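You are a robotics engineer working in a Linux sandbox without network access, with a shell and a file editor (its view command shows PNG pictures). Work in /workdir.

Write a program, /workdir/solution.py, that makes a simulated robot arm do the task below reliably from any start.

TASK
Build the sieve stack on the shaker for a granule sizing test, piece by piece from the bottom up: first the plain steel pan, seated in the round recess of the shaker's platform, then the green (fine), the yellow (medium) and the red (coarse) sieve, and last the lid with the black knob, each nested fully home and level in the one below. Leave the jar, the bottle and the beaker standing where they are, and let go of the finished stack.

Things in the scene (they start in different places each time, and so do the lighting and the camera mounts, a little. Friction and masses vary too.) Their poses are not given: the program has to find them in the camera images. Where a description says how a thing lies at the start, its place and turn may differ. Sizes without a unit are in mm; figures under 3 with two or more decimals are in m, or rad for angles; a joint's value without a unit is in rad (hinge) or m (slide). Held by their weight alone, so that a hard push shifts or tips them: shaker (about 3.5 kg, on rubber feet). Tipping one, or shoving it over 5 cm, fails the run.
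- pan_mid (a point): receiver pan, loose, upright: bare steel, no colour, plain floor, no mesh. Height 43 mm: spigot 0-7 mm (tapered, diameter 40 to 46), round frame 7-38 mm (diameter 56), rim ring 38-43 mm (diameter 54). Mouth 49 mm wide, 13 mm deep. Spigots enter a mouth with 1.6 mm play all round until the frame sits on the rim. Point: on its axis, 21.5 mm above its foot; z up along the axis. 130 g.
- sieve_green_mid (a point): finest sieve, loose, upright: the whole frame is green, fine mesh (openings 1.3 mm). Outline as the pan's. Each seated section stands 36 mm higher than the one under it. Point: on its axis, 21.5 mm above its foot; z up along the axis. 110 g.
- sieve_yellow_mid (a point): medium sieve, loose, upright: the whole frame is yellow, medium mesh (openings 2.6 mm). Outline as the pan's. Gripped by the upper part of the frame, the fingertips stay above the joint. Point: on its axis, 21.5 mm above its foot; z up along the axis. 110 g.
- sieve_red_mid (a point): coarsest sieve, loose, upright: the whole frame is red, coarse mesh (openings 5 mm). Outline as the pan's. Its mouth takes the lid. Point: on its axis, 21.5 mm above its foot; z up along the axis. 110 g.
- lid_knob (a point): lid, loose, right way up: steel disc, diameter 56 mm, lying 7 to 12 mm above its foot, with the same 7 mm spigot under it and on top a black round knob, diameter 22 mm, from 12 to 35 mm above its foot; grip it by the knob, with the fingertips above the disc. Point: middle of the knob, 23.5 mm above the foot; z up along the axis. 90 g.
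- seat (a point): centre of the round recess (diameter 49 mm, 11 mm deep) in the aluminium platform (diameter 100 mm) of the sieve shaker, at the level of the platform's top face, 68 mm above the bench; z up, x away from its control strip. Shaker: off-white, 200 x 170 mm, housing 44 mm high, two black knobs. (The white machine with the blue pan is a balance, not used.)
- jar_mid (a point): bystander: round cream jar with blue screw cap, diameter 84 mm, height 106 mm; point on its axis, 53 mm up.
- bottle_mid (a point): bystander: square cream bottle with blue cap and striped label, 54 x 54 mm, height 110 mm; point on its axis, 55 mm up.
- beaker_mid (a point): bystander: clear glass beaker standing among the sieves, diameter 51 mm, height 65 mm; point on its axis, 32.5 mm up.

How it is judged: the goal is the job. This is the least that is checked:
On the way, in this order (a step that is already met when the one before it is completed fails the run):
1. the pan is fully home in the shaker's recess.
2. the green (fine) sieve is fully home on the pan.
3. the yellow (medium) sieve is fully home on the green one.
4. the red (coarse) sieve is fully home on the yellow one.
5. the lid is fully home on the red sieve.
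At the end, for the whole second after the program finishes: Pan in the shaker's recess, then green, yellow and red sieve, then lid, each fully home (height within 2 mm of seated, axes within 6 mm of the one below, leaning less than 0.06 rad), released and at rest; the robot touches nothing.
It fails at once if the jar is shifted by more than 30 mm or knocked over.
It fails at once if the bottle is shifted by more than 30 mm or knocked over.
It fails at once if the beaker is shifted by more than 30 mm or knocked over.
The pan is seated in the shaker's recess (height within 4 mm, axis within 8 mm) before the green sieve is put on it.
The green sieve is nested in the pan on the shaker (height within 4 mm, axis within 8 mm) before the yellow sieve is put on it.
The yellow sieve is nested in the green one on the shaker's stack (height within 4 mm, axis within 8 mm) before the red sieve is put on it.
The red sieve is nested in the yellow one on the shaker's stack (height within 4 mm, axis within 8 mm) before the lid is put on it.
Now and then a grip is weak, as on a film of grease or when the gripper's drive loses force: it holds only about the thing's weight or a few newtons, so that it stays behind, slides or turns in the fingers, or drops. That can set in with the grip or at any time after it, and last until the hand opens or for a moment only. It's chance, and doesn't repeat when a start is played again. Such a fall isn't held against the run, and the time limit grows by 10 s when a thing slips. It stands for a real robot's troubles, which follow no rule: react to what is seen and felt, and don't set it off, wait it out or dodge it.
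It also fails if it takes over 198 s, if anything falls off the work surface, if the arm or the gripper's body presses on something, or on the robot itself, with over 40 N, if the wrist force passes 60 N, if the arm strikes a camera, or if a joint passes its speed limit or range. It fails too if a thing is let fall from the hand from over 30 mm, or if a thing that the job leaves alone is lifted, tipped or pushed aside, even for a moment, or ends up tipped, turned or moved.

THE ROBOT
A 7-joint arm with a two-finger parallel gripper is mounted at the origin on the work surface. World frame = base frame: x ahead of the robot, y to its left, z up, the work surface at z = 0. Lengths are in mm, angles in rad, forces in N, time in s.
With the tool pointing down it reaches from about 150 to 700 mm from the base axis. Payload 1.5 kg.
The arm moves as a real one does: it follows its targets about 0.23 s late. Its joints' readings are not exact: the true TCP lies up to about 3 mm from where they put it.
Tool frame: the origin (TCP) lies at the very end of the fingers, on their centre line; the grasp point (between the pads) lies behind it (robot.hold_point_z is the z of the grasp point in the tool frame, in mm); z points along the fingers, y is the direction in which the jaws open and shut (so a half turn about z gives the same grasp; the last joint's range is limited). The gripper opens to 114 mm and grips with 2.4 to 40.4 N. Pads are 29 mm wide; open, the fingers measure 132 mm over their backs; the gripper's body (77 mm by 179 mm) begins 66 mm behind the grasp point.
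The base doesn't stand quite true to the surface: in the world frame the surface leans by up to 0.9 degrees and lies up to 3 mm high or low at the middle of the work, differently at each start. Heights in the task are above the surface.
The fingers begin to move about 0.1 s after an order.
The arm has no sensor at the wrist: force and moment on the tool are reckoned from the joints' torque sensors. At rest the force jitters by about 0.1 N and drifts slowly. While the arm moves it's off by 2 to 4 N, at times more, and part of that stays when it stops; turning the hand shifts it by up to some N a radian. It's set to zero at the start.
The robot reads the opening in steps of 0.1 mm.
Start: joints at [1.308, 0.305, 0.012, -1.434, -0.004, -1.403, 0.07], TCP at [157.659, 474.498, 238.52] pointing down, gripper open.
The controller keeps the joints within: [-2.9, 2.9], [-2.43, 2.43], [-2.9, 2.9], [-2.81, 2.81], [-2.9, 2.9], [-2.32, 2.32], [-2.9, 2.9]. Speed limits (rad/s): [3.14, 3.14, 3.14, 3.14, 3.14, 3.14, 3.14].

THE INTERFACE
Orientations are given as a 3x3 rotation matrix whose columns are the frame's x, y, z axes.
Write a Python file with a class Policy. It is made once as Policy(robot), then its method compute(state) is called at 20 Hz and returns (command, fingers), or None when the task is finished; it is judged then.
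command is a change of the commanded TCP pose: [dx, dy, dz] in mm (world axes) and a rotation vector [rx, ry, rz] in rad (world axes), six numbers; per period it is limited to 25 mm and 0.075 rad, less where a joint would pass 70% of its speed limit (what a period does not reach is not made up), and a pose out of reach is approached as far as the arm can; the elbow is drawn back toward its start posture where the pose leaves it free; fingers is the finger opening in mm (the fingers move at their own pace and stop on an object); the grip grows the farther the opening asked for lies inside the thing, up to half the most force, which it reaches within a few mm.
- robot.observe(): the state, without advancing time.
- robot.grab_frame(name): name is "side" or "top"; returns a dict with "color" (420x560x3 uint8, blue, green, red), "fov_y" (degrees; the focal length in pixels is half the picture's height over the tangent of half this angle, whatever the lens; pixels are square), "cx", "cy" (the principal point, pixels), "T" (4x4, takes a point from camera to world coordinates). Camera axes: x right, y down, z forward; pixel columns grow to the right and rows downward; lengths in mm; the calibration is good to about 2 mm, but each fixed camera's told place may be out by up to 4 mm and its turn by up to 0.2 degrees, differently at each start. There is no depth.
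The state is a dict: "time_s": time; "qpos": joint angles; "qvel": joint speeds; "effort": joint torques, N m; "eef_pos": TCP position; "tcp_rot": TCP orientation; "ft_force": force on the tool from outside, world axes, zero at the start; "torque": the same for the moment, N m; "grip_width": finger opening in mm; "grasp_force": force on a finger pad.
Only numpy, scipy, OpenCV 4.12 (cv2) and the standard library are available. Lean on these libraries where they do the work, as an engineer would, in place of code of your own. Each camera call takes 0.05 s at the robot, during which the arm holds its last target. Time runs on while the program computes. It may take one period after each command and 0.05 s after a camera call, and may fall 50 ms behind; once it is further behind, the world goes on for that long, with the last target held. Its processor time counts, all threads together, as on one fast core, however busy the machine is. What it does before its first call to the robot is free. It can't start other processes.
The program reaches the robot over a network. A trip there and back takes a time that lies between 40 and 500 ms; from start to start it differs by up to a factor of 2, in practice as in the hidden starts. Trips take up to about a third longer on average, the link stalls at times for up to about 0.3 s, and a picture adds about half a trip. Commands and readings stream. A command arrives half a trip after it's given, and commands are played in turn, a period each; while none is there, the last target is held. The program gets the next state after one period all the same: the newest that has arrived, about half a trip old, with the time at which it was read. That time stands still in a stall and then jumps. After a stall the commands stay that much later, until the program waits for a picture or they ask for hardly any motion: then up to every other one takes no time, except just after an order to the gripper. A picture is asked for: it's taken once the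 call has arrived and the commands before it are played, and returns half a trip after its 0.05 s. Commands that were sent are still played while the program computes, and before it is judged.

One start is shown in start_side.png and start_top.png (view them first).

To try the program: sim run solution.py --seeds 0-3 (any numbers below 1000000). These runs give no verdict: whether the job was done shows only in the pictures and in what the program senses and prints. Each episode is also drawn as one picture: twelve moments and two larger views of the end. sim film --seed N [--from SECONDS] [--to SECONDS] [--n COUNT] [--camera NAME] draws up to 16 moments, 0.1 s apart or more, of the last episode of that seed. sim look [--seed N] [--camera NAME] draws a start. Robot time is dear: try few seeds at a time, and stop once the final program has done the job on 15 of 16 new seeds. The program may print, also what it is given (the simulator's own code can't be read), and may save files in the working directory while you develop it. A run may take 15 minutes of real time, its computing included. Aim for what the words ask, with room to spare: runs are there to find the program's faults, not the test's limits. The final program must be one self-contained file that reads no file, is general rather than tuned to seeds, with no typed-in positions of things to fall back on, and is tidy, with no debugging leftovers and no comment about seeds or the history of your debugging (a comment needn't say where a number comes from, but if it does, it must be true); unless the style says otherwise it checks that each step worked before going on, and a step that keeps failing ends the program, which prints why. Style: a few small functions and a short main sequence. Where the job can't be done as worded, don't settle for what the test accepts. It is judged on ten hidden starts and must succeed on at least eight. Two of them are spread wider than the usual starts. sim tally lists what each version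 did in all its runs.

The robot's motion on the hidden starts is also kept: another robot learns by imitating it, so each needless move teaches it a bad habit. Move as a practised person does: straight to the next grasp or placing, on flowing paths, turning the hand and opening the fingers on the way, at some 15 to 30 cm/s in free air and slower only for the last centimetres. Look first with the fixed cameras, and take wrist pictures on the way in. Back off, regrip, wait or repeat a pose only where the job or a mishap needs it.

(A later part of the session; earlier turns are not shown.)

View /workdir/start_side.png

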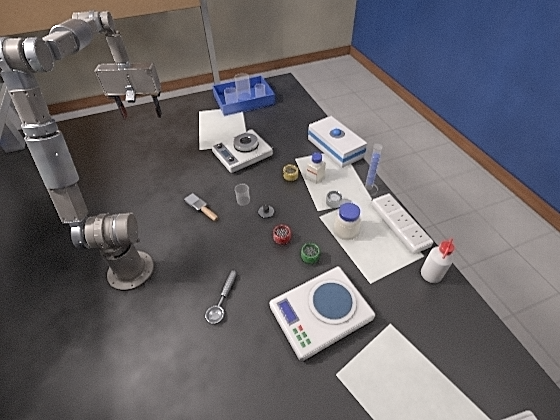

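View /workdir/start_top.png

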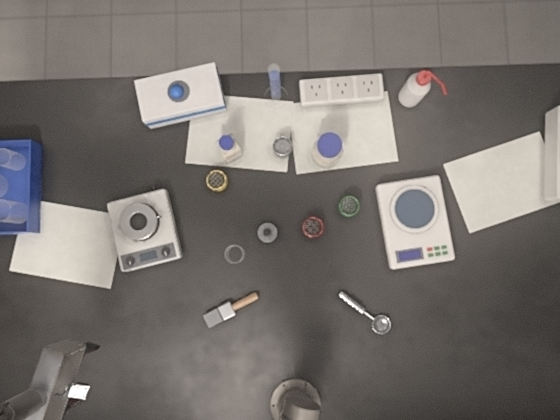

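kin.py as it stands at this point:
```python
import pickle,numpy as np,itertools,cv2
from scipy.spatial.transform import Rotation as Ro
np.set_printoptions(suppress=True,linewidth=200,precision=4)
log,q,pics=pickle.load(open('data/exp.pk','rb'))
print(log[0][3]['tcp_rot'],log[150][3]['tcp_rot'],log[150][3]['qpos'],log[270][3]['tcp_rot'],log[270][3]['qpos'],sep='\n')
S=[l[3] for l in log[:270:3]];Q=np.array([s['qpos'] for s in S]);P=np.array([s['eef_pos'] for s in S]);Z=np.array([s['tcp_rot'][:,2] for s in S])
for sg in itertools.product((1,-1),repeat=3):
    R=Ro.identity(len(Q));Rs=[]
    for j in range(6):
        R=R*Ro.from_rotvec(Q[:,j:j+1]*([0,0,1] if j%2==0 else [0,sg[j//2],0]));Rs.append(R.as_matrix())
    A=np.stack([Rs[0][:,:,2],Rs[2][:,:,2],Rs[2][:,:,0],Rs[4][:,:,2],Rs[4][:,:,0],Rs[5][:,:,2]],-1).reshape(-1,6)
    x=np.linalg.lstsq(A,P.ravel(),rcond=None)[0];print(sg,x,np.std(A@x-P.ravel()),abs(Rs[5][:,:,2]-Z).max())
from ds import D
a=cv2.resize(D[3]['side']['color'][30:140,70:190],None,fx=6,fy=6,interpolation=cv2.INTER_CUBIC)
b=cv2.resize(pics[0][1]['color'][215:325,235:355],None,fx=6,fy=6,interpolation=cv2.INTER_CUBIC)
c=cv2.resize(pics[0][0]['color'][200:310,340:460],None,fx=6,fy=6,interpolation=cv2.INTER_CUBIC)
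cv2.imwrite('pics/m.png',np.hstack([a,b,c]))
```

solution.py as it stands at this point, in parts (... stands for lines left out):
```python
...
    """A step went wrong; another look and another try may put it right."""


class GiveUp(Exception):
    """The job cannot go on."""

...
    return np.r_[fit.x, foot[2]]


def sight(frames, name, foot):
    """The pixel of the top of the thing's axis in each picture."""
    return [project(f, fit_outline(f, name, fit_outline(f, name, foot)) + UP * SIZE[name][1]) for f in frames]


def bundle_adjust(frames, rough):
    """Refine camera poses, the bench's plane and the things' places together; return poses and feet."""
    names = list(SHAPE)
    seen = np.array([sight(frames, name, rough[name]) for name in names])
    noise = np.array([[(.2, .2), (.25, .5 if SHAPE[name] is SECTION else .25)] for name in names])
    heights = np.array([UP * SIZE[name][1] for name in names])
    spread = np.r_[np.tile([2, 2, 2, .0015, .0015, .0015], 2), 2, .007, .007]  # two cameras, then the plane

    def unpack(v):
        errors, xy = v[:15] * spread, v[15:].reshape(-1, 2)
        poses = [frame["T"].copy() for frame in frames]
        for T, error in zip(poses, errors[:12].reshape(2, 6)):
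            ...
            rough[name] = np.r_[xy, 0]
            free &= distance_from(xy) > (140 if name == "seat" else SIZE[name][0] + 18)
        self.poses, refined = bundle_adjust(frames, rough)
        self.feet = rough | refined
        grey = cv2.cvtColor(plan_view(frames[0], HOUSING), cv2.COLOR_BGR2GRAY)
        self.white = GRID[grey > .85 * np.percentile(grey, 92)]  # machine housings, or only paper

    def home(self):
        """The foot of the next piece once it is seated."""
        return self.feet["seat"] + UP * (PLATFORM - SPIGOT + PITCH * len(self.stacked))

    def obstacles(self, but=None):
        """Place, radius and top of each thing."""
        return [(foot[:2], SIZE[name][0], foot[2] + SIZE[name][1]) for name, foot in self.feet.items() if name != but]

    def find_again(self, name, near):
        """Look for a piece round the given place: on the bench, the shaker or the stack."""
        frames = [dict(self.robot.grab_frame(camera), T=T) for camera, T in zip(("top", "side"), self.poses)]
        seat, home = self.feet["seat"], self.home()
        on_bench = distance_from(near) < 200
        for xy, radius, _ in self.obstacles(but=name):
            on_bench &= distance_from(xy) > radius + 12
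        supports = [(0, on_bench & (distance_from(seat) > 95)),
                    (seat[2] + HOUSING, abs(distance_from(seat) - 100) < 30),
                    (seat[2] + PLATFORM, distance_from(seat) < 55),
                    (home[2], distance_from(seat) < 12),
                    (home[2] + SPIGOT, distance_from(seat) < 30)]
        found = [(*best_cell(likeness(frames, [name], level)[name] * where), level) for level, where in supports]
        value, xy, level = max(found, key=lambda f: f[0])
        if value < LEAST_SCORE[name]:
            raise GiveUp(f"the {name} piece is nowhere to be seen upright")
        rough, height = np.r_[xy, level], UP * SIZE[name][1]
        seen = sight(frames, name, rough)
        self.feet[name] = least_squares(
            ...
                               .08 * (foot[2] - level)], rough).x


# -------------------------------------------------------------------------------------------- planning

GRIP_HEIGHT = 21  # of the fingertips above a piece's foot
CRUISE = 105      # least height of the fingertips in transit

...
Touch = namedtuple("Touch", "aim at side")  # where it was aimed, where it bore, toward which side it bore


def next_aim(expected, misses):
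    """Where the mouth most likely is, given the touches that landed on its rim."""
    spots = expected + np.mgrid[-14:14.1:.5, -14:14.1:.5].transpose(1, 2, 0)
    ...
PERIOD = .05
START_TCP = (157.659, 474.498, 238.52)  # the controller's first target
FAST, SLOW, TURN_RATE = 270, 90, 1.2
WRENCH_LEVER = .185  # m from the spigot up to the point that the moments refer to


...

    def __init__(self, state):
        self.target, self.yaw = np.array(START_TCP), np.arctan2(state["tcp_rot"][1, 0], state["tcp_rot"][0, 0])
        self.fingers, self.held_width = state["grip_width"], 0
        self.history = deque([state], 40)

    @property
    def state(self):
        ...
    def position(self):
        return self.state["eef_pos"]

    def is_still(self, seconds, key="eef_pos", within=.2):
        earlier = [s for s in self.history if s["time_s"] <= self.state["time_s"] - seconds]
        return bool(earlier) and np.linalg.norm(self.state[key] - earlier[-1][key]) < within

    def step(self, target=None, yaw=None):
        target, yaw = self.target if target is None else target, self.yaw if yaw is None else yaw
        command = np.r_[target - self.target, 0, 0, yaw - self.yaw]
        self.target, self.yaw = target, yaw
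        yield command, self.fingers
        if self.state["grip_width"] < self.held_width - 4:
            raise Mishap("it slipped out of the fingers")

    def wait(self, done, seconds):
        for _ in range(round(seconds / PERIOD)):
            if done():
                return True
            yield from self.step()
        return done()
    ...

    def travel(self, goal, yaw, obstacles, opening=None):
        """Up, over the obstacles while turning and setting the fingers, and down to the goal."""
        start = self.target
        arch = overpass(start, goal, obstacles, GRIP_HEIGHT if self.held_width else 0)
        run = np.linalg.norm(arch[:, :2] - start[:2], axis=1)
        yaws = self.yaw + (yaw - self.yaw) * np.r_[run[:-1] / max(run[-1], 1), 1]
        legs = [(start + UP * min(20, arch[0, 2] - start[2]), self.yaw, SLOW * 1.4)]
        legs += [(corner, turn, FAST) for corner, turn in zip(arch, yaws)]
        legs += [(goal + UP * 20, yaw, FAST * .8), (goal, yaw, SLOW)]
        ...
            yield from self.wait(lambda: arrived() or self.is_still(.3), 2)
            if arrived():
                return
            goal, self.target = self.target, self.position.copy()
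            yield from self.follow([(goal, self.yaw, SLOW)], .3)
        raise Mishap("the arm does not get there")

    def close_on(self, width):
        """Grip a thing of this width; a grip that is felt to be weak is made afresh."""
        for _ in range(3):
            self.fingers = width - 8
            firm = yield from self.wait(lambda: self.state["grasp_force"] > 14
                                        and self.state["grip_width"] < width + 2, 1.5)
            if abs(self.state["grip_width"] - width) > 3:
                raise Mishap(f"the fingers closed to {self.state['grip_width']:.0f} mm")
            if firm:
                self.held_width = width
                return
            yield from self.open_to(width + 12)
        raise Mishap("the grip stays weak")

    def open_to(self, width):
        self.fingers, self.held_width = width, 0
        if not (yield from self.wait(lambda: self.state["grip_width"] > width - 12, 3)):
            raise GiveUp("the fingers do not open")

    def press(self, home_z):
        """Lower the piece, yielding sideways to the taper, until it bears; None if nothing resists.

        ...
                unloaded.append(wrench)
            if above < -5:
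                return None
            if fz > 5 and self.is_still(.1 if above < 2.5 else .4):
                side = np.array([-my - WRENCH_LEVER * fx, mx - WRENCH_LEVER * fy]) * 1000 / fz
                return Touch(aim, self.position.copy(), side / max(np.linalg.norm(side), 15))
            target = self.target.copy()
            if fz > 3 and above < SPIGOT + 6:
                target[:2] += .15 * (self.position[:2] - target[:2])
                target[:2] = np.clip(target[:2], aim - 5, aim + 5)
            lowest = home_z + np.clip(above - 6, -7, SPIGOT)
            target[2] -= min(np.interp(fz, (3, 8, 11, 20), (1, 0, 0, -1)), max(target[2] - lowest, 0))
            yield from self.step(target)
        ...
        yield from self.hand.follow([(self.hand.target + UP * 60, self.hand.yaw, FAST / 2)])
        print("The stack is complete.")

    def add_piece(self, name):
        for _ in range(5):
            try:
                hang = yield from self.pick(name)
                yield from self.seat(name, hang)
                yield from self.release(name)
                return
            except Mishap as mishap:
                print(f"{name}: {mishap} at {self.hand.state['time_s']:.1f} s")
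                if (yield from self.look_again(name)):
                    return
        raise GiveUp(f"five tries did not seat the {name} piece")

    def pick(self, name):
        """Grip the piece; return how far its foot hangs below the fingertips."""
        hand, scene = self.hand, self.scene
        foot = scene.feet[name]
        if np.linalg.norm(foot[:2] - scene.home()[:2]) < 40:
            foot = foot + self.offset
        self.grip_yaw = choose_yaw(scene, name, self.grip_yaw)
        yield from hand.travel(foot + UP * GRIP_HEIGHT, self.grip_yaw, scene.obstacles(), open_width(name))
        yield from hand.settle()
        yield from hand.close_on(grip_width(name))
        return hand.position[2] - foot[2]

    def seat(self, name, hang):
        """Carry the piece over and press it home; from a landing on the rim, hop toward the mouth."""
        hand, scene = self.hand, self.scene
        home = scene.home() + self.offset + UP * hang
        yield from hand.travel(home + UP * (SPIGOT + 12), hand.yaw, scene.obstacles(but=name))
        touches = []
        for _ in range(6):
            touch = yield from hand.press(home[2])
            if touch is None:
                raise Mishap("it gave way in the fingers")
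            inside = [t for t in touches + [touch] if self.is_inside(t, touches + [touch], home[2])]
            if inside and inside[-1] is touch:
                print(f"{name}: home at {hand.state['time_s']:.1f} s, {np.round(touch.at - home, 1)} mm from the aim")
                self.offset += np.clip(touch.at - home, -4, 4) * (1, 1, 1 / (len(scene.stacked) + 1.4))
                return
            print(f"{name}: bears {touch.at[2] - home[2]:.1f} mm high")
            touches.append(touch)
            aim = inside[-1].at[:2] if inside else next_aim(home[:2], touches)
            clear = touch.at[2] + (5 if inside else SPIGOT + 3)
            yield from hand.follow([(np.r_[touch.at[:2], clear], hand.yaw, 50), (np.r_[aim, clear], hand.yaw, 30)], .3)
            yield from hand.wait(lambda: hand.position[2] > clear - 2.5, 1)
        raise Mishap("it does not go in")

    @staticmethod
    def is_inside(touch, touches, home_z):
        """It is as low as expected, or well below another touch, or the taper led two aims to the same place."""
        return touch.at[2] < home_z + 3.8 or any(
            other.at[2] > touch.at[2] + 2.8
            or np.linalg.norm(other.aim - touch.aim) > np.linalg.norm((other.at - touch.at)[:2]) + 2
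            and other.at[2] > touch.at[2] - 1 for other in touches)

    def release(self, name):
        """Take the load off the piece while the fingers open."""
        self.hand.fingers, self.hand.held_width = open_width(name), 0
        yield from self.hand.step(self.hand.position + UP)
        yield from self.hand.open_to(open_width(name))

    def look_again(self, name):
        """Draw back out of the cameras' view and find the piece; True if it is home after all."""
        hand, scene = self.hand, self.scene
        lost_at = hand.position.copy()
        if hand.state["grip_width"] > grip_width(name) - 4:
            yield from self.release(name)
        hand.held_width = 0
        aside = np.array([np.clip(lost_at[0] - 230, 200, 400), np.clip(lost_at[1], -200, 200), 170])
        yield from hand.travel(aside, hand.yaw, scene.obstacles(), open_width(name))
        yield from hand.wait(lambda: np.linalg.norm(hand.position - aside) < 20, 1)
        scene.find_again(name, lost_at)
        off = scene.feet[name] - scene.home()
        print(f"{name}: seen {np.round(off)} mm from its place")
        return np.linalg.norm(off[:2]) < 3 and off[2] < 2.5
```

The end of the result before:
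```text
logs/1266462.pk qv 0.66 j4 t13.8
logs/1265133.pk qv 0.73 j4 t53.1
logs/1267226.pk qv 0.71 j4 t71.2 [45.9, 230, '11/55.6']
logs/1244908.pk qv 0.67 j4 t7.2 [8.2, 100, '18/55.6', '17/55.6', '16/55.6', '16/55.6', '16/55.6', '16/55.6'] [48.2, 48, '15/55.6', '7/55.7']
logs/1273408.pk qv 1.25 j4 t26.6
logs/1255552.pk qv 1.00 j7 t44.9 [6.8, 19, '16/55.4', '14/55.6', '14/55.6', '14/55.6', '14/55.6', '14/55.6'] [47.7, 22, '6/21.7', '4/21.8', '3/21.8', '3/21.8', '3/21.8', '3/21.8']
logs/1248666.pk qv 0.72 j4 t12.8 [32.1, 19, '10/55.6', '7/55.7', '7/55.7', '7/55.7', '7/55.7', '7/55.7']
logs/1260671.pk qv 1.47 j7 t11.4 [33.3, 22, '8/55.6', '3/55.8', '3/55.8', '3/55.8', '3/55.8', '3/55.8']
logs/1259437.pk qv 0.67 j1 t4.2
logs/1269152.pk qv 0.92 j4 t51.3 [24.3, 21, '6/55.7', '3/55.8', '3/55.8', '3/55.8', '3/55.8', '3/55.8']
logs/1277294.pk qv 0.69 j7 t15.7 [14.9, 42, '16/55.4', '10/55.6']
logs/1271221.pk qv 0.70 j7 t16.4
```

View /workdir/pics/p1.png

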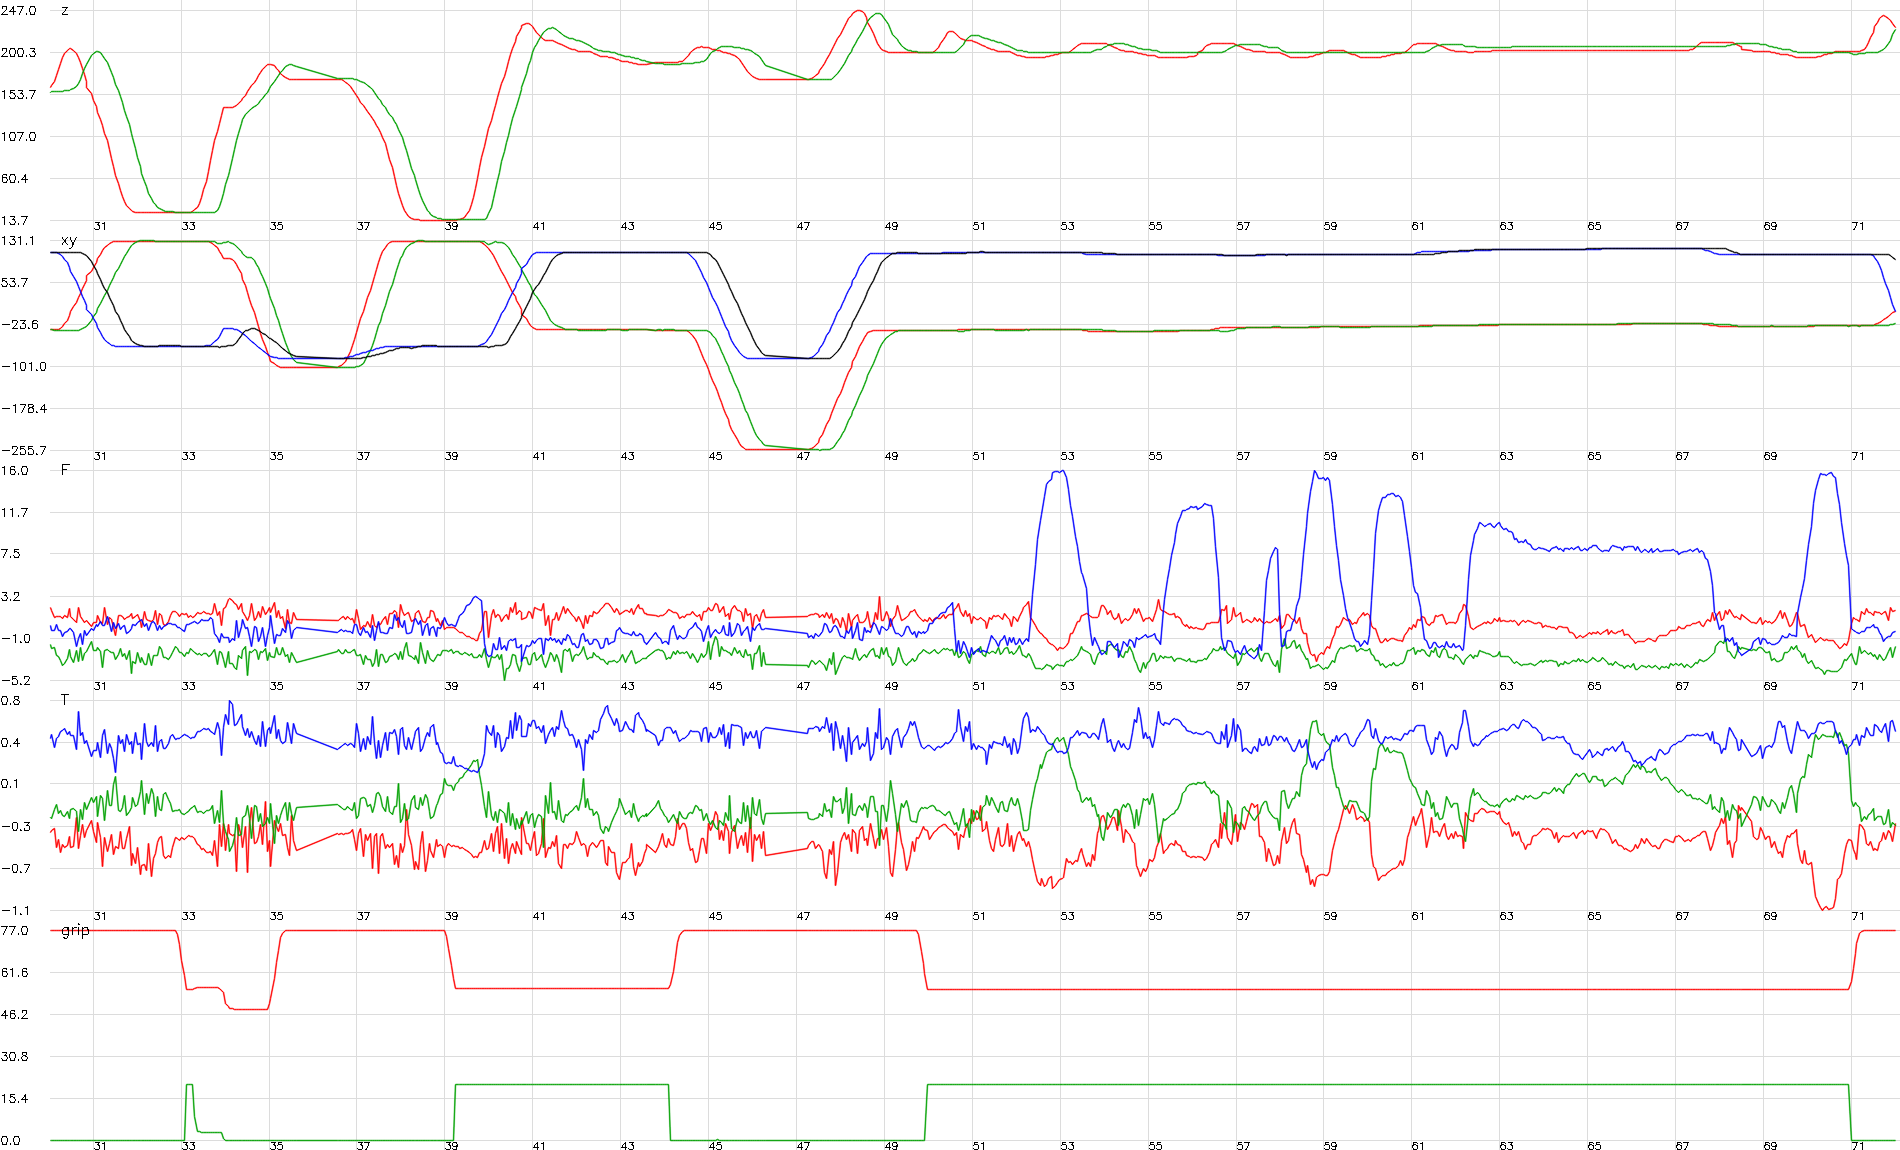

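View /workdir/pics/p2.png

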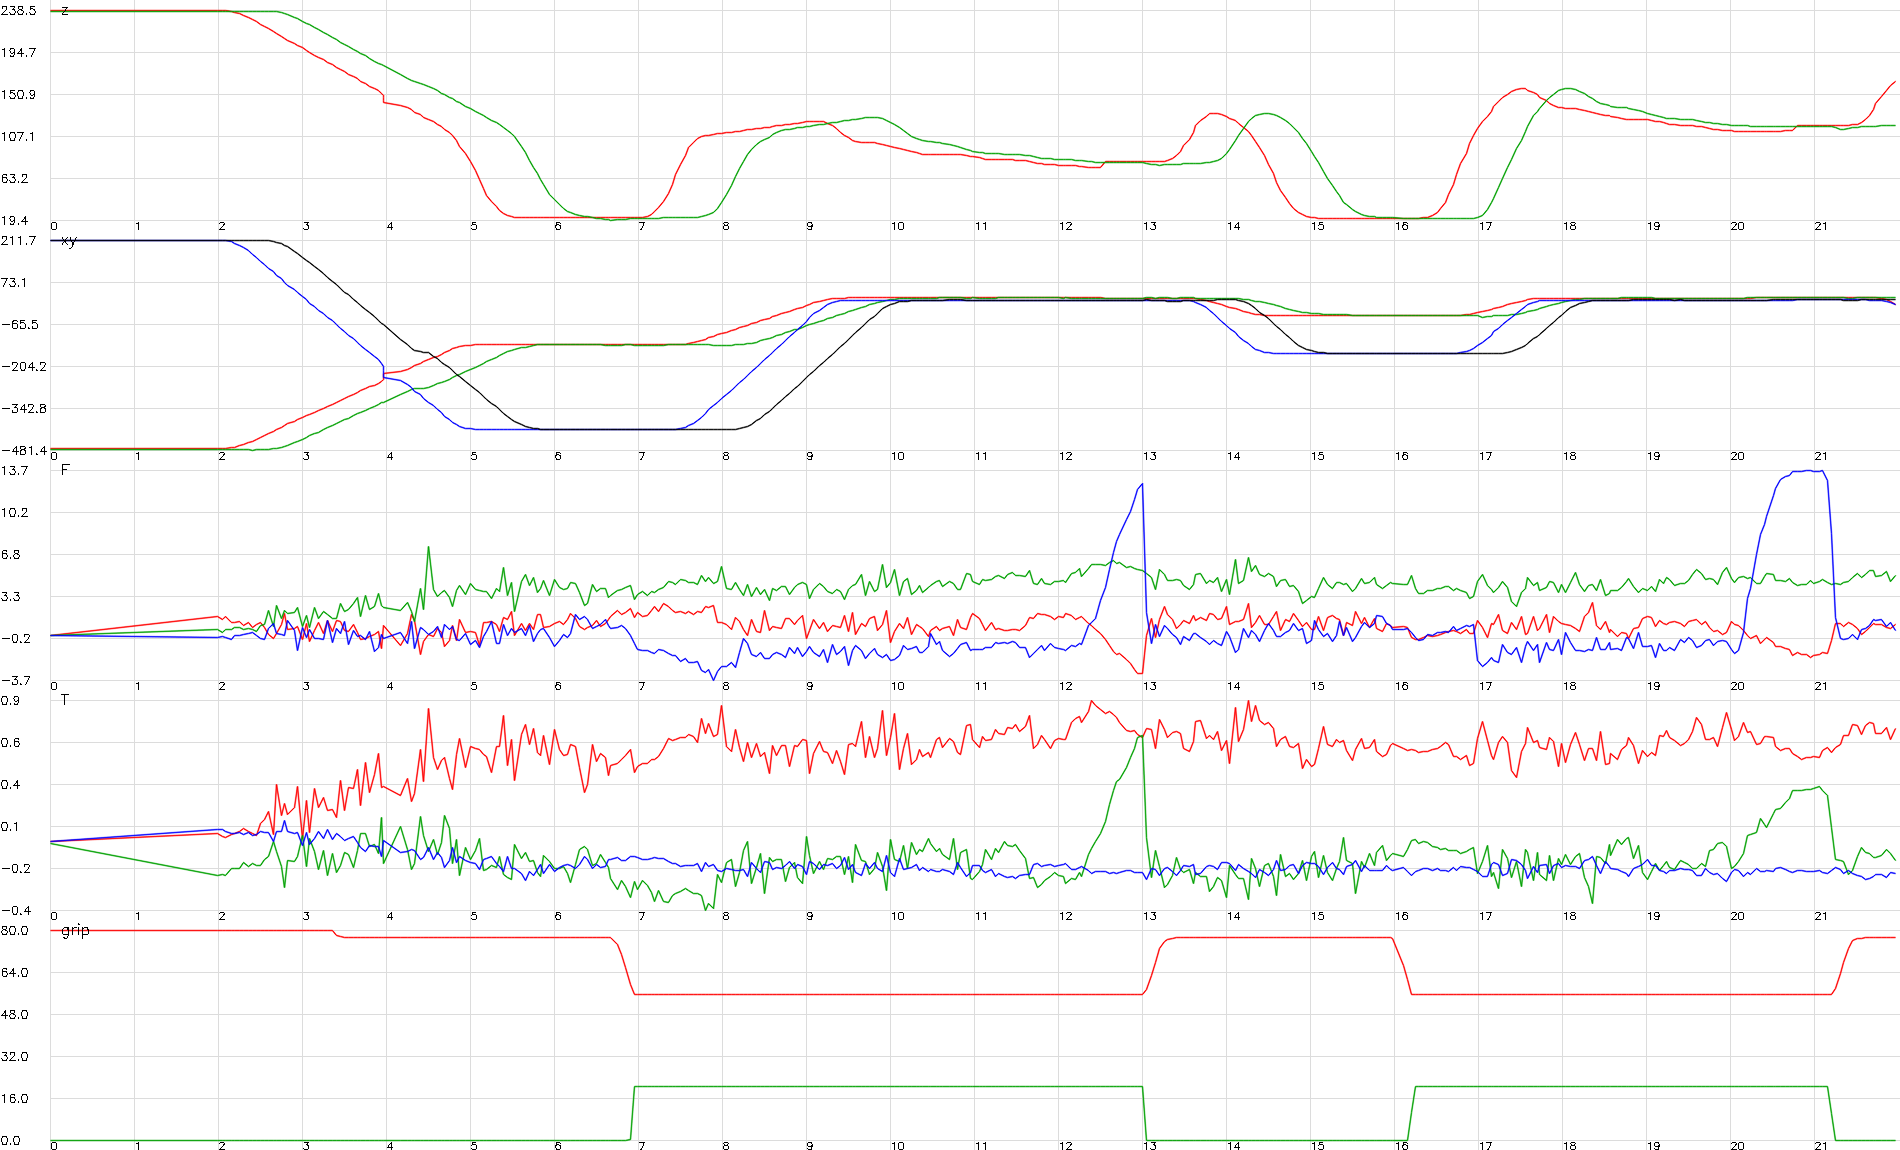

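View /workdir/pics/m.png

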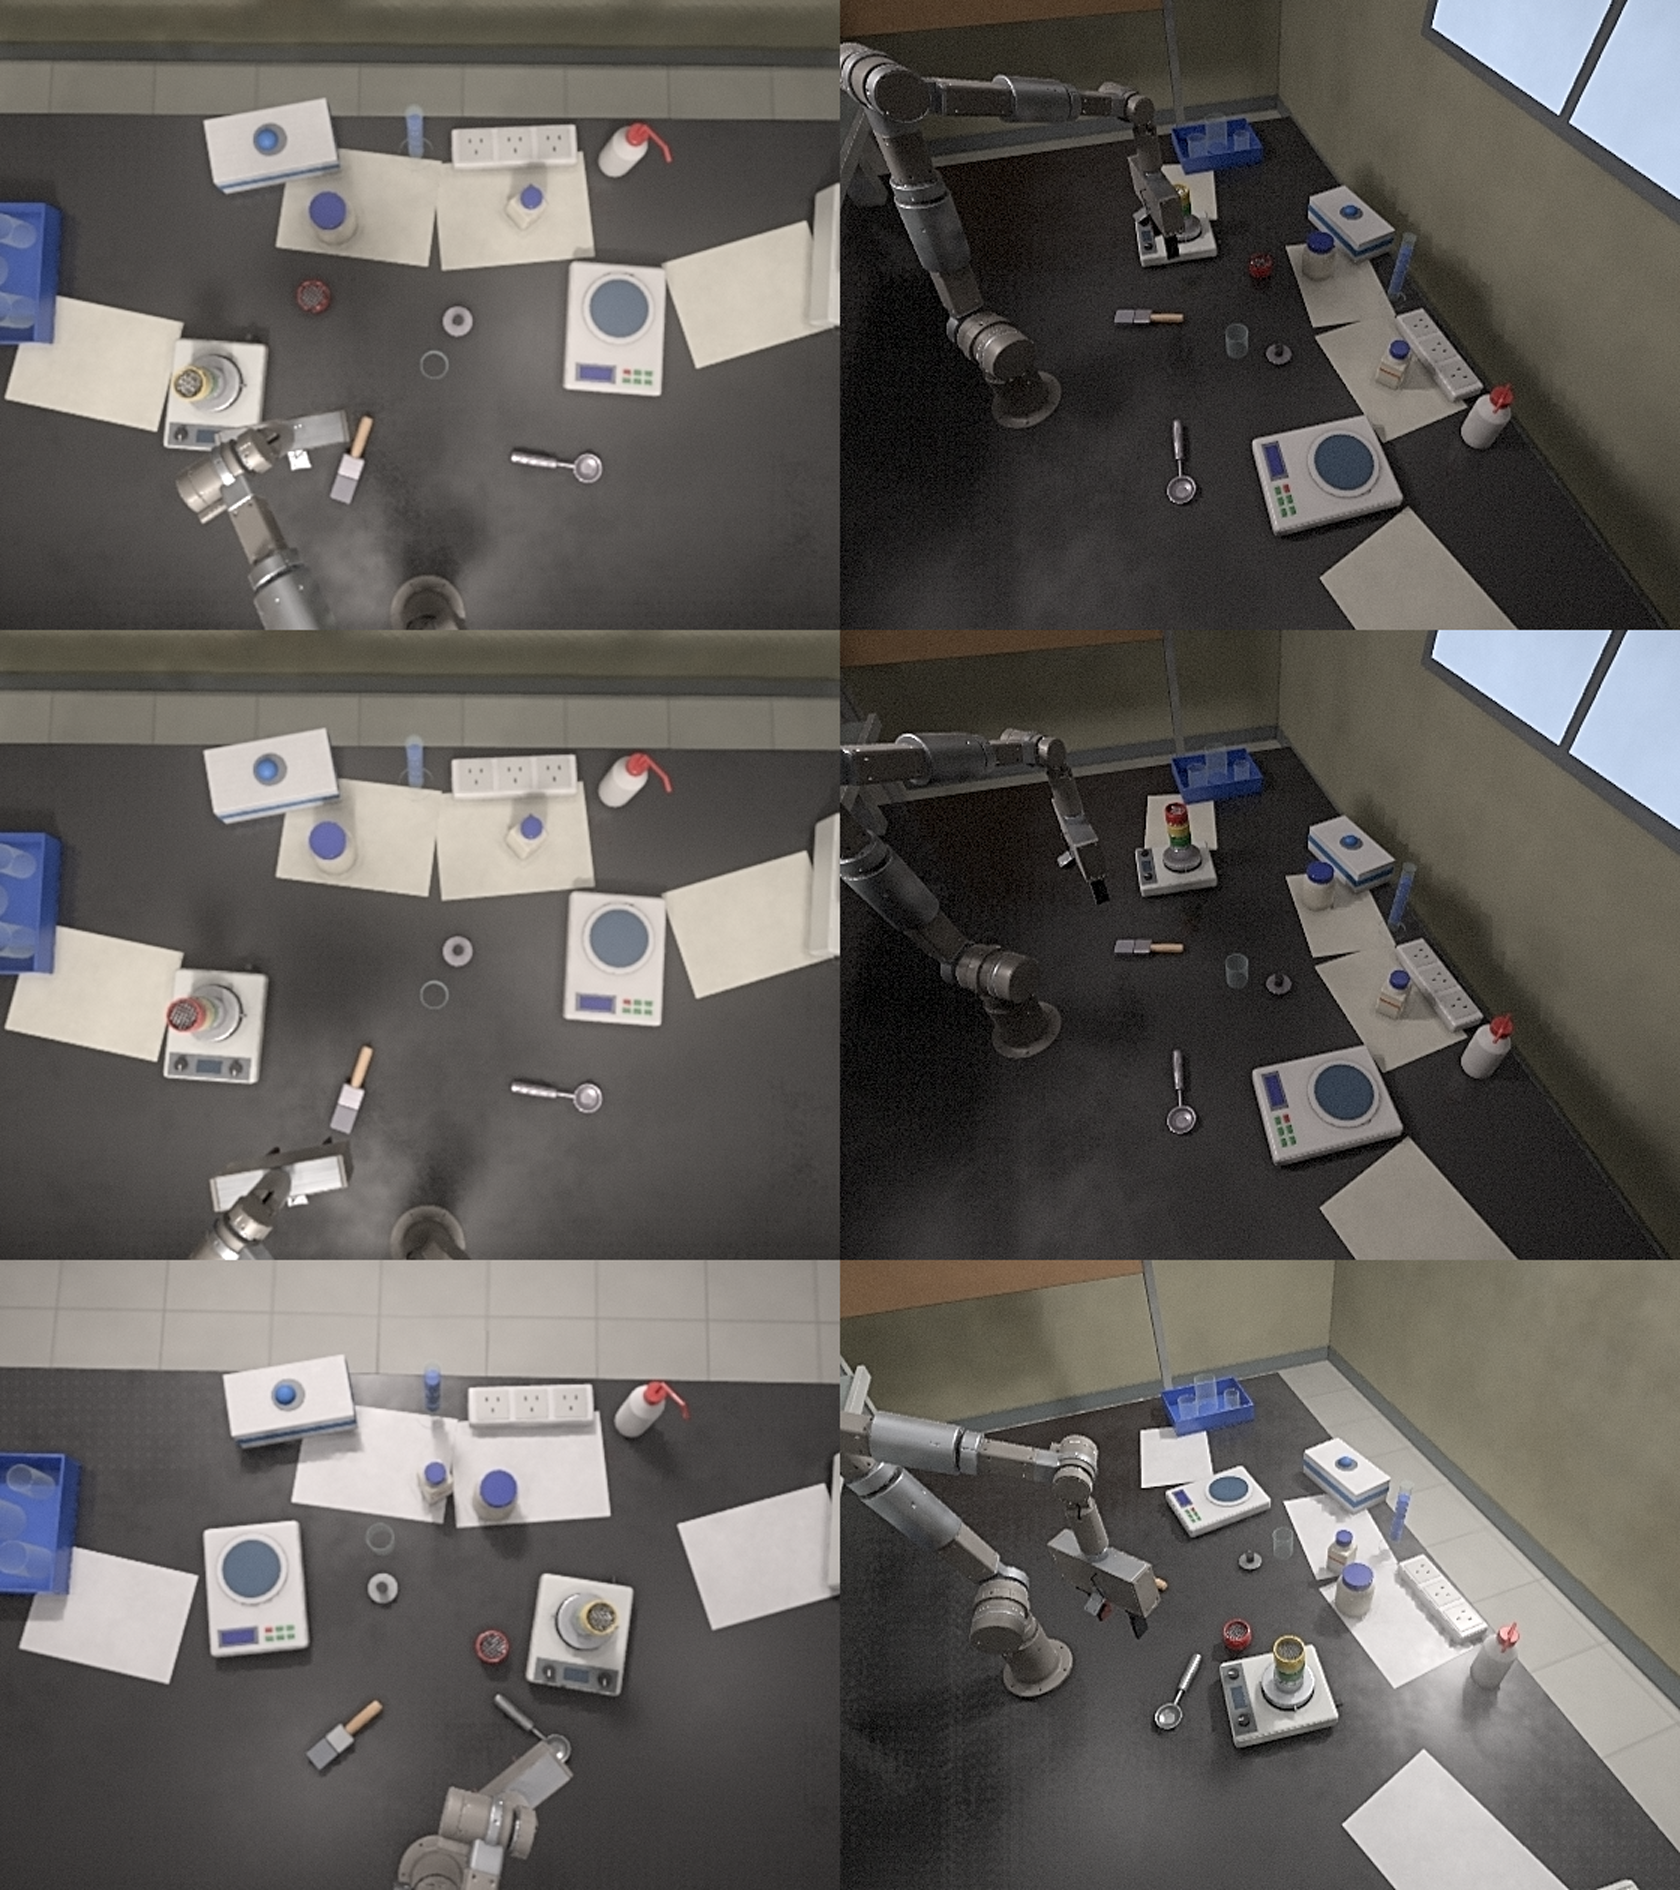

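```bash
cd /workdir; python3 - <<'E'
s=open('solution.py').read()
def rep(a,b):
    global s
    assert s.count(a)==1,a
    s=s.replace(a,b)
def between(a,b,new):
    global s
    i=s.index(a);j=s.index(b,i) if b else len(s)
    s=s[:i]+new+s[j:]
rep('''class GiveUp(''','''class WeakGrip(Mishap):
    """The piece is still between the fingers: let go of it with the TCP at `place` and grip it afresh."""

    def __init__(self, reason, place):
        super().__init__(reason)
        self.place = place


class GiveUp(''')
between('def sight(','def bundle_adjust','')
rep('''    seen = np.array([sight(frames, name, rough[name]) for name in names])
    noise = np.array([[(.2, .2), (.25, .5 if SHAPE[name] is SECTION else .25)] for name in names])
    heights = np.array([UP * SIZE[name][1] for name in names])
''','''    heights = np.array([UP * SIZE[name][1] for name in names])
    seen = np.array([[project(f, locate(f, name, rough[name]) + height) for f in frames]
                     for name, height in zip(names, heights)])
    noise = np.array([[(.2, .2), (.25, .5 if SHAPE[name] is SECTION else .25)] for name in names])
''')
rep('def bundle_adjust','''def locate(frame, name, foot):
    """Refine a rough foot within its level; the second fit has its window centred on the thing."""
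    return fit_outline(frame, name, fit_outline(frame, name, foot))


def bundle_adjust''')
rep('''        self.feet = rough | refined
''','''        self.feet = rough | refined
        feet = np.array(list(refined.values()))
        self.plane = np.linalg.lstsq(np.c_[feet[:, :2], np.ones(len(feet))], feet[:, 2], rcond=None)[0]
''')
rep('''    def obstacles(self''','''    def on_rim(self, xy):
        """The foot assumed for a piece that stands on the stack and is not known to be home."""
        return np.r_[xy[:2], self.home()[2] + SPIGOT - 1]

    def obstacles(self''')
between('    def find_again','\n\n# -------------------------------------------------------------------------------------------- planning','''    def find_again(self, name, near):
        """Look for an upright piece on the bench round the given place, on the shaker and on the stack."""
        frames = [dict(self.robot.grab_frame(camera), T=T) for camera, T in zip(("top", "side"), self.poses)]
        from_seat = distance_from(self.feet["seat"])
        on_bench = (distance_from(near) < 220) & (from_seat > 95)
        for xy, radius, _ in self.obstacles(but=name):
            on_bench &= distance_from(xy) > radius + 12
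        supports = {0: on_bench, HOUSING: abs(from_seat - 100) < 30, PLATFORM: abs(from_seat - 42) < 12,
                    PLATFORM - 2 + PITCH * len(self.stacked): from_seat < 30}
        value, xy, level = max(((*best_cell(likeness(frames, [name], level)[name] * where), level)
                                for level, where in supports.items()), key=lambda found: found[0])
        if value >= LEAST_SCORE[name]:
            on_stack = np.linalg.norm(xy - self.home()[:2]) < 30
            foot = locate(frames[0], name, np.r_[xy, level + self.plane @ np.r_[xy, 1]])
            self.feet[name] = self.on_rim(foot) if on_stack else foot
        return value >= LEAST_SCORE[name]
''')
rep('''        self.fingers, self.held_width = state["grip_width"], 0
''','''        self.fingers, self.held_width = state["grip_width"], 0
        self.gripped_at, self.slipped = self.target, False
''')
between('    def is_still','    def step','''    def is_still(self, seconds, axes=slice(3)):
        earlier = [s for s in self.history if s["time_s"] <= self.state["time_s"] - seconds]
        return bool(earlier) and np.linalg.norm((self.position - earlier[-1]["eef_pos"])[axes]) < .2

''')
rep('''    def step(self, target=None, yaw=None):
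''','''    def step(self, target=None, yaw=None):
        """One period, keeping watch on the grip."""
''')
rep('''            raise Mishap("it slipped out of the fingers")
''','''            raise Mishap("it slipped out of the fingers")
        if self.held_width and self.state["grasp_force"] < FIRM:
            self.slipped = True
            if np.linalg.norm(self.target - self.gripped_at) < 14:
                raise WeakGrip("the grip is weak", self.gripped_at)
''')
rep('WRENCH_LEVER =','FIRM = 18  # pad force of a sound grip\nWRENCH_LEVER =')
rep('''        start = self.target
        arch =''','''        start = self.target
        if np.linalg.norm((goal - start)[:2]) < 8:
            yield from self.follow([(goal, yaw, SLOW)], .3)
            return
        arch =''')
rep('''                return
            goal, self.target''','''                return
            if self.state["ft_force"][2] > 8:
                raise Mishap("the fingers met something")
            goal, self.target''')
between('    def close_on','    def press','''    def close_on(self, width):
        self.fingers = width - 8
        firm = yield from self.wait(lambda: self.state["grasp_force"] > FIRM and self.state["grip_width"] < width + 2, 1.5)
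        if abs(self.state["grip_width"] - width) > 3:
            raise Mishap(f"the fingers closed to {self.state['grip_width']:.0f} mm")
        if not firm:
            raise WeakGrip("the grip is weak", self.target)
        self.held_width, self.gripped_at, self.slipped = width, self.target, False

    def release(self, opening):
        """Open the fingers, taking the load off the piece at the same time."""
        self.fingers, self.held_width = opening, 0
        if np.linalg.norm(self.position - self.target) < 12:
            yield from self.step(self.position + UP)
        if not (yield from self.wait(lambda: self.state["grip_width"] > opening - 12, 3)):
            raise GiveUp("the fingers do not open")

''')
rep("self.is_still(.1 if above < 2.5 else .4)","self.is_still(.1 if above < 2.5 else .4, axes=2)")
rep("if fz > 3 and above < SPIGOT + 6:","if fz > 3 and np.linalg.norm(self.position[:2] - aim) < 6:")
rep("                target[:2] = np.clip(target[:2], aim - 5, aim + 5)\n","")
rep("lowest = home_z + np.clip(above - 6, -7, SPIGOT)","lowest = home_z + np.clip(above - 8, np.clip(above - 4.5, -8, -3.5), np.inf if self.slipped else SPIGOT - 1)")
between('    def add_piece',None,'''    def add_piece(self, name):
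        hand = self.hand
        for _ in range(6):
            try:
                hang = yield from self.pick(name)
                yield from self.carry_and_seat(name, hang)
                yield from hand.release(open_width(name))
                return
            except Mishap as mishap:
                print(f"{name}: {mishap} at {hand.state['time_s']:.1f} s")
                hand.held_width = 0
                if isinstance(mishap, WeakGrip):
                    yield from hand.follow([(mishap.place, hand.yaw, SLOW)], .3)
                    yield from hand.release(open_width(name))
                else:
                    yield from self.look_again(name)
        raise GiveUp(f"six tries did not seat the {name} piece")

    def pick(self, name):
        """Grip the piece; return how far its foot hangs below the fingertips."""
        hand, scene = self.hand, self.scene
        foot = scene.feet[name]
        if np.linalg.norm((foot - scene.home())[:2]) < 30:
            foot = foot + self.offset
        if np.linalg.norm((foot - hand.target)[:2]) > 8:
            self.grip_yaw = choose_yaw(scene, name, self.grip_yaw)
        yield from hand.travel(foot + UP * GRIP_HEIGHT, self.grip_yaw, scene.obstacles(), open_width(name))
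        yield from hand.settle()
        yield from hand.close_on(grip_width(name))
        return hand.position[2] - foot[2]

    def carry_and_seat(self, name, hang):
        """Carry the piece over and press it home; while it bears too high, hop to another spot and compare."""
        hand, scene = self.hand, self.scene
        home = scene.home() + self.offset + UP * hang
        doubtful = np.linalg.norm((hand.target - home)[:2]) < 30  # gripped on the stack, at a guessed height
        yield from hand.travel(home + UP * (SPIGOT + 12), hand.yaw, scene.obstacles(but=name))
        touches = []
        while True:
            touch = yield from hand.press(home[2])
            if touch is None:
                scene.feet[name] = scene.on_rim(hand.position - self.offset)
                raise WeakGrip("it gave way in the fingers", hand.position)
            touches.append(touch)
            inside = [t for t in touches if is_inside(t, touches, home[2])]
            doubtful |= hand.slipped
            if inside and inside[-1] is touch:
                break
            print(f"{name}: bears {touch.at[2] - home[2]:.1f} mm high")
            if len(touches) == 7:
                raise Mishap("it does not go in")
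            if inside:
                yield from hand.hop(inside[-1].at[:2], 5)
            elif doubtful and len(touches) == 1:  # it may well be home: feel the rim's height to compare
                yield from hand.hop(touch.at[:2] + (11, 0), SPIGOT + 3)
            else:
                yield from hand.hop(next_aim(home[:2], touches), SPIGOT + 3)
        print(f"{name}: home at {hand.state['time_s']:.1f} s, {np.round(touch.at - home, 1)} mm from the aim")
        trust = 0 if doubtful else 1 / (len(scene.stacked) + 1.4)
        self.offset += np.clip(touch.at - home, -6, 6) * (1, 1, trust)

    def look_again(self, name):
        """Draw back out of the cameras' view and find the piece."""
        hand, scene = self.hand, self.scene
        lost_at = hand.position
        if np.linalg.norm((lost_at - scene.home())[:2]) < 80:
            scene.feet[name] = scene.on_rim(scene.home())  # it may be standing there: keep clear
        yield from hand.release(open_width(name))
        side = 1 if lost_at[1] > 0 else -1
        for aside in ((np.clip(lost_at[0] - 230, 200, 400), 200 * side, 170), (230, -330 * side, 170)):
            yield from hand.travel(np.array(aside), hand.yaw, scene.obstacles())
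            yield from hand.wait(lambda: np.linalg.norm(hand.position - aside) < 20, 1)
            if scene.find_again(name, lost_at):
                return
        raise GiveUp(f"the {name} piece is nowhere to be seen upright")
''')
rep('''def next_aim(''','''def is_inside(touch, touches, home_z):
    """It is as low as expected, or well below another touch, or the taper led two aims to the same place."""
    def led_together(other):
        closer = np.linalg.norm(other.aim - touch.aim) - np.linalg.norm((other.at - touch.at)[:2])
        return closer > 2 and other.at[2] > touch.at[2] - 1

    return touch.at[2] < home_z + 3.8 or any(t.at[2] > touch.at[2] + 2.8 or led_together(t) for t in touches)


def next_aim(''')
rep('''    def press(''','''    def hop(self, xy, height):
        """Lift a little and move over to another spot."""
        z = self.position[2] + height
        yield from self.follow([(np.r_[self.position[:2], z], self.yaw, 50), (np.r_[xy, z], self.yaw, 35)], .3)
        yield from self.wait(lambda: self.position[2] > z - 2.5, 1)

    def press(''')
open('solution.py','w').write(s)
E
cat > kin.py <<'E'
import pickle,numpy as np,glob
from scipy.spatial.transform import Rotation as Ro
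np.set_printoptions(suppress=True,linewidth=200,precision=1)
S=[l[2] for p in glob.glob('logs/*') for l in pickle.load(open(p,'rb'))[0][::10]]
Q=np.array([s['qpos'] for s in S]);P=np.array([s['eef_pos'] for s in S])
R=Ro.identity(len(Q));Rs=[]
for j in range(7):
    R=R*Ro.from_rotvec(Q[:,j:j+1]*([0,0,1] if j%2==0 else [0,(1,-1,-1)[j//2],0]));Rs.append(R.as_matrix())
A=np.concatenate([Rs[0][:,:,:2],Rs[2],Rs[4],Rs[6][:,:,:2],np.tile([[0],[0],[1]],(len(Q),1,1))],-1).reshape(len(Q)*3,-1)
x=np.linalg.lstsq(A,P.ravel(),rcond=None)[0];print(x,np.std(A@x-P.ravel()))
i=np.argsort(-Q[:,3])[:40:4];print(np.c_[Q[i,3]*10,np.hypot(*P[i,:2].T),P[i,2]]);print(Q.min(0),Q.max(0))
E
python3 kin.py
cat > fault_tail.py <<'E'

_B2 = Policy
class Policy(_B2):
    """Faults of my own making: drops in mid-carry and bad aims."""
    def __init__(s, robot):
        super().__init__(robot); s.rng = np.random.default_rng(int(robot.observe()['qpos'][1]*1e7)); s.drop = None; s.open = 0; s.done = set(); s.bad = set()
    def carry_and_seat(s, name, hang):
        if name not in s.done:
            s.done.add(name)
            if MODE == 'drop':
                d = np.linalg.norm((s.hand.target - s.scene.home())[:2]); s.drop = s.rng.uniform(-.1, .9) * d
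                s.drop = max(s.drop, .5)
            else:
                a = s.rng.uniform(0, 6.28); o = s.rng.uniform(5.5, 8.5) * np.array([np.cos(a), np.sin(a), 0]); print('bad aim', o.round(1)); s.offset = s.offset + o
        yield from super().carry_and_seat(name, hang)
    def compute(s, state):
        out = super().compute(state)
        if out is None: return out
        if s.drop is not None and s.hand.held_width and np.linalg.norm((s.hand.target - s.scene.home() - s.offset)[:2]) < s.drop:
            print('DROP at', round(state['time_s'], 1), s.hand.target.round(), round(s.drop)); s.drop = None; s.open = 8
        if s.open:
            s.open -= 1; return out[0], s.hand.held_width + 3
        return out
    def look_again(s, name):
        yield from super().look_again(name); print('  found', (s.scene.feet[name] - s.scene.feet['seat']).round())
E
cat > fault.sh <<'E'
cd /workdir; (cat solution.py dev_tail.py; echo "MODE='$1'"; cat fault_tail.py) > faults.py; sim run faults.py --seeds $2
E
bash fault.sh aim 12-13; bash fault.sh drop 14-17
```

```text
[   0.4   58.5    0.3  -56.2  437.8    0.6  -35.5  371.9   -0.1   -0.  -116. ] 0.790309544812539
[[ -3.6 714.6 246.7]
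 [ -4.6 714.  229.2]
 [ -5.5 711.1 218.9]
 [ -6.1 714.2 190.3]
 [ -6.8 674.4 251.8]
 [ -7.1 712.7 161.1]
 [ -7.3 712.5 151. ]
 [ -7.5 653.8 267.4]
 [ -7.8 709.  141.2]
 [ -8.1 712.6 118.2]]
[-0.8 -0.3 -0.5 -2.2 -0.2 -1.9 -1.5] [ 1.3  0.9  0.3 -0.4  0.2 -0.8  1.5]
seed 12: ran (72.58 s, 1.38 s of it while the program computed)
  peaks (forces smoothed over 0.04 s; joint_speed as a share of its limit): {'wrist_N': 37.18, 'joint_speed': 0.23}
  printed:
    bad aim [-6.1 -0.   0. ]
    pan: home at 10.6 s, [3.6 0.  1.8] mm from the aim
    bad aim [3.2 6.6 0. ]
    green: home at 18.6 s, [ 4.2 -2.8  1.8] mm from the aim
    bad aim [7.3 2.7 0. ]
    yellow: home at 27.4 s, [ 3.8 -2.8 -1. ] mm from the aim
    bad aim [4.6 3.7 0. ]
    red: it gave way in the fingers at 35.8 s
    red: the fingers closed to 48 mm at 39.0 s
      found [202. -45.   1.]
    red: it gave way in the fingers at 50.8 s
    red: the fingers closed to 48 mm at 53.9 s
      found [201. -22.   1.]
    red: the fingers met something at 61.1 s
      found [201. -22.   1.]
    red: the fingers met something at 67.5 s
      found [201. -22.   1.]
    Stopped: six tries did not seat the red piece.
    log 1257930
seed 13: ran (69.58 s, 3.3 s of it while the program computed)
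  peaks (forces smoothed over 0.04 s; joint_speed as a share of its limit): {'wrist_N': 11.11, 'joint_speed': 0.39}
  printed:
    bad aim [-6.8 -1.3  0. ]
    pan: home at 13.4 s, [ 4.1 -0.   2.3] mm from the aim
    bad aim [ 2.  -7.1  0. ]
    green: bears 8.1 mm high
    green: bears 6.3 mm high
    green: home at 31.1 s, [ 7.  7. -1.] mm from the aim
    bad aim [1.1 6.6 0. ]
    yellow: bears 5.5 mm high
    yellow: bears 6.6 mm high
    yellow: bears 6.6 mm high
    yellow: bears 7.1 mm high
    yellow: bears 6.6 mm high
    yellow: bears 7.2 mm high
    yellow: bears 7.5 mm high
    yellow: it does not go in at 59.3 s
    Stopped: the yellow piece is nowhere to be seen upright.
    log 1270982
seed 12 drawn, picture: /workdir/pics/film_37_12.png
seed 13 drawn, picture: /workdir/pics/film_37_13.png
2 run
seed 14: ran (33.04 s, 1.32 s of it while the program computed)
  peaks (forces smoothed over 0.04 s; joint_speed as a share of its limit): {'wrist_N': 10.05, 'joint_speed': 0.31}
  printed:
    DROP at 7.5 [ 496. -291.  116.] 146
    pan: it slipped out of the fingers at 8.3 s
      found [ 94. 145.  -0.]
    pan: home at 18.6 s, [-0.   0.   0.1] mm from the aim
    DROP at 23.6 [ 452. -323.  148.] 96
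    green: it slipped out of the fingers at 24.4 s
    Stopped: the green piece is nowhere to be seen upright.
    log 1260551
seed 15: stopped at 13.86 s: the force at the wrist passed 60 N (13.86 s, 0.83 s of it while the program computed)
  peaks (forces smoothed over 0.04 s; joint_speed as a share of its limit): {'wrist_N': 60.35, 'joint_speed': 0.2}
  printed:
    DROP at 7.0 [541.  92. 115.] 192
    pan: it slipped out of the fingers at 8.0 s
      found [-109.  -30.    0.]
seed 16: ran (28.07 s, 1.07 s of it while the program computed)
  peaks (forces smoothed over 0.04 s; joint_speed as a share of its limit): {'wrist_N': 22.76, 'joint_speed': 0.26}
  printed:
    pan: the grip is weak at 5.5 s
    DROP at 9.8 [ 427. -451.  109.] 0
    pan: it slipped out of the fingers at 10.7 s
      found [ 2.  8. 67.]
    pan: the grip is weak at 18.3 s
    pan: the grip is weak at 20.8 s
    pan: the grip is weak at 23.3 s
    pan: the grip is weak at 25.9 s
    Stopped: six tries did not seat the pan piece.
    log 1269107
seed 17: stopped at 12.47 s: the force at the wrist passed 60 N (12.47 s, 0.86 s of it while the program computed)
  peaks (forces smoothed over 0.04 s; joint_speed as a share of its limit): {'wrist_N': 60.09, 'joint_speed': 0.23}
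  printed:
    DROP at 5.7 [517. 209. 114.] 140
    pan: it slipped out of the fingers at 6.6 s
      found [-100.  -44.    0.]
seed 14 drawn, picture: /workdir/pics/film_41_14.png
seed 15 drawn, picture: /workdir/pics/film_41_15.png
seed 16 drawn, picture: /workdir/pics/film_41_16.png
seed 17 drawn, picture: /workdir/pics/film_41_17.png
4 run
```

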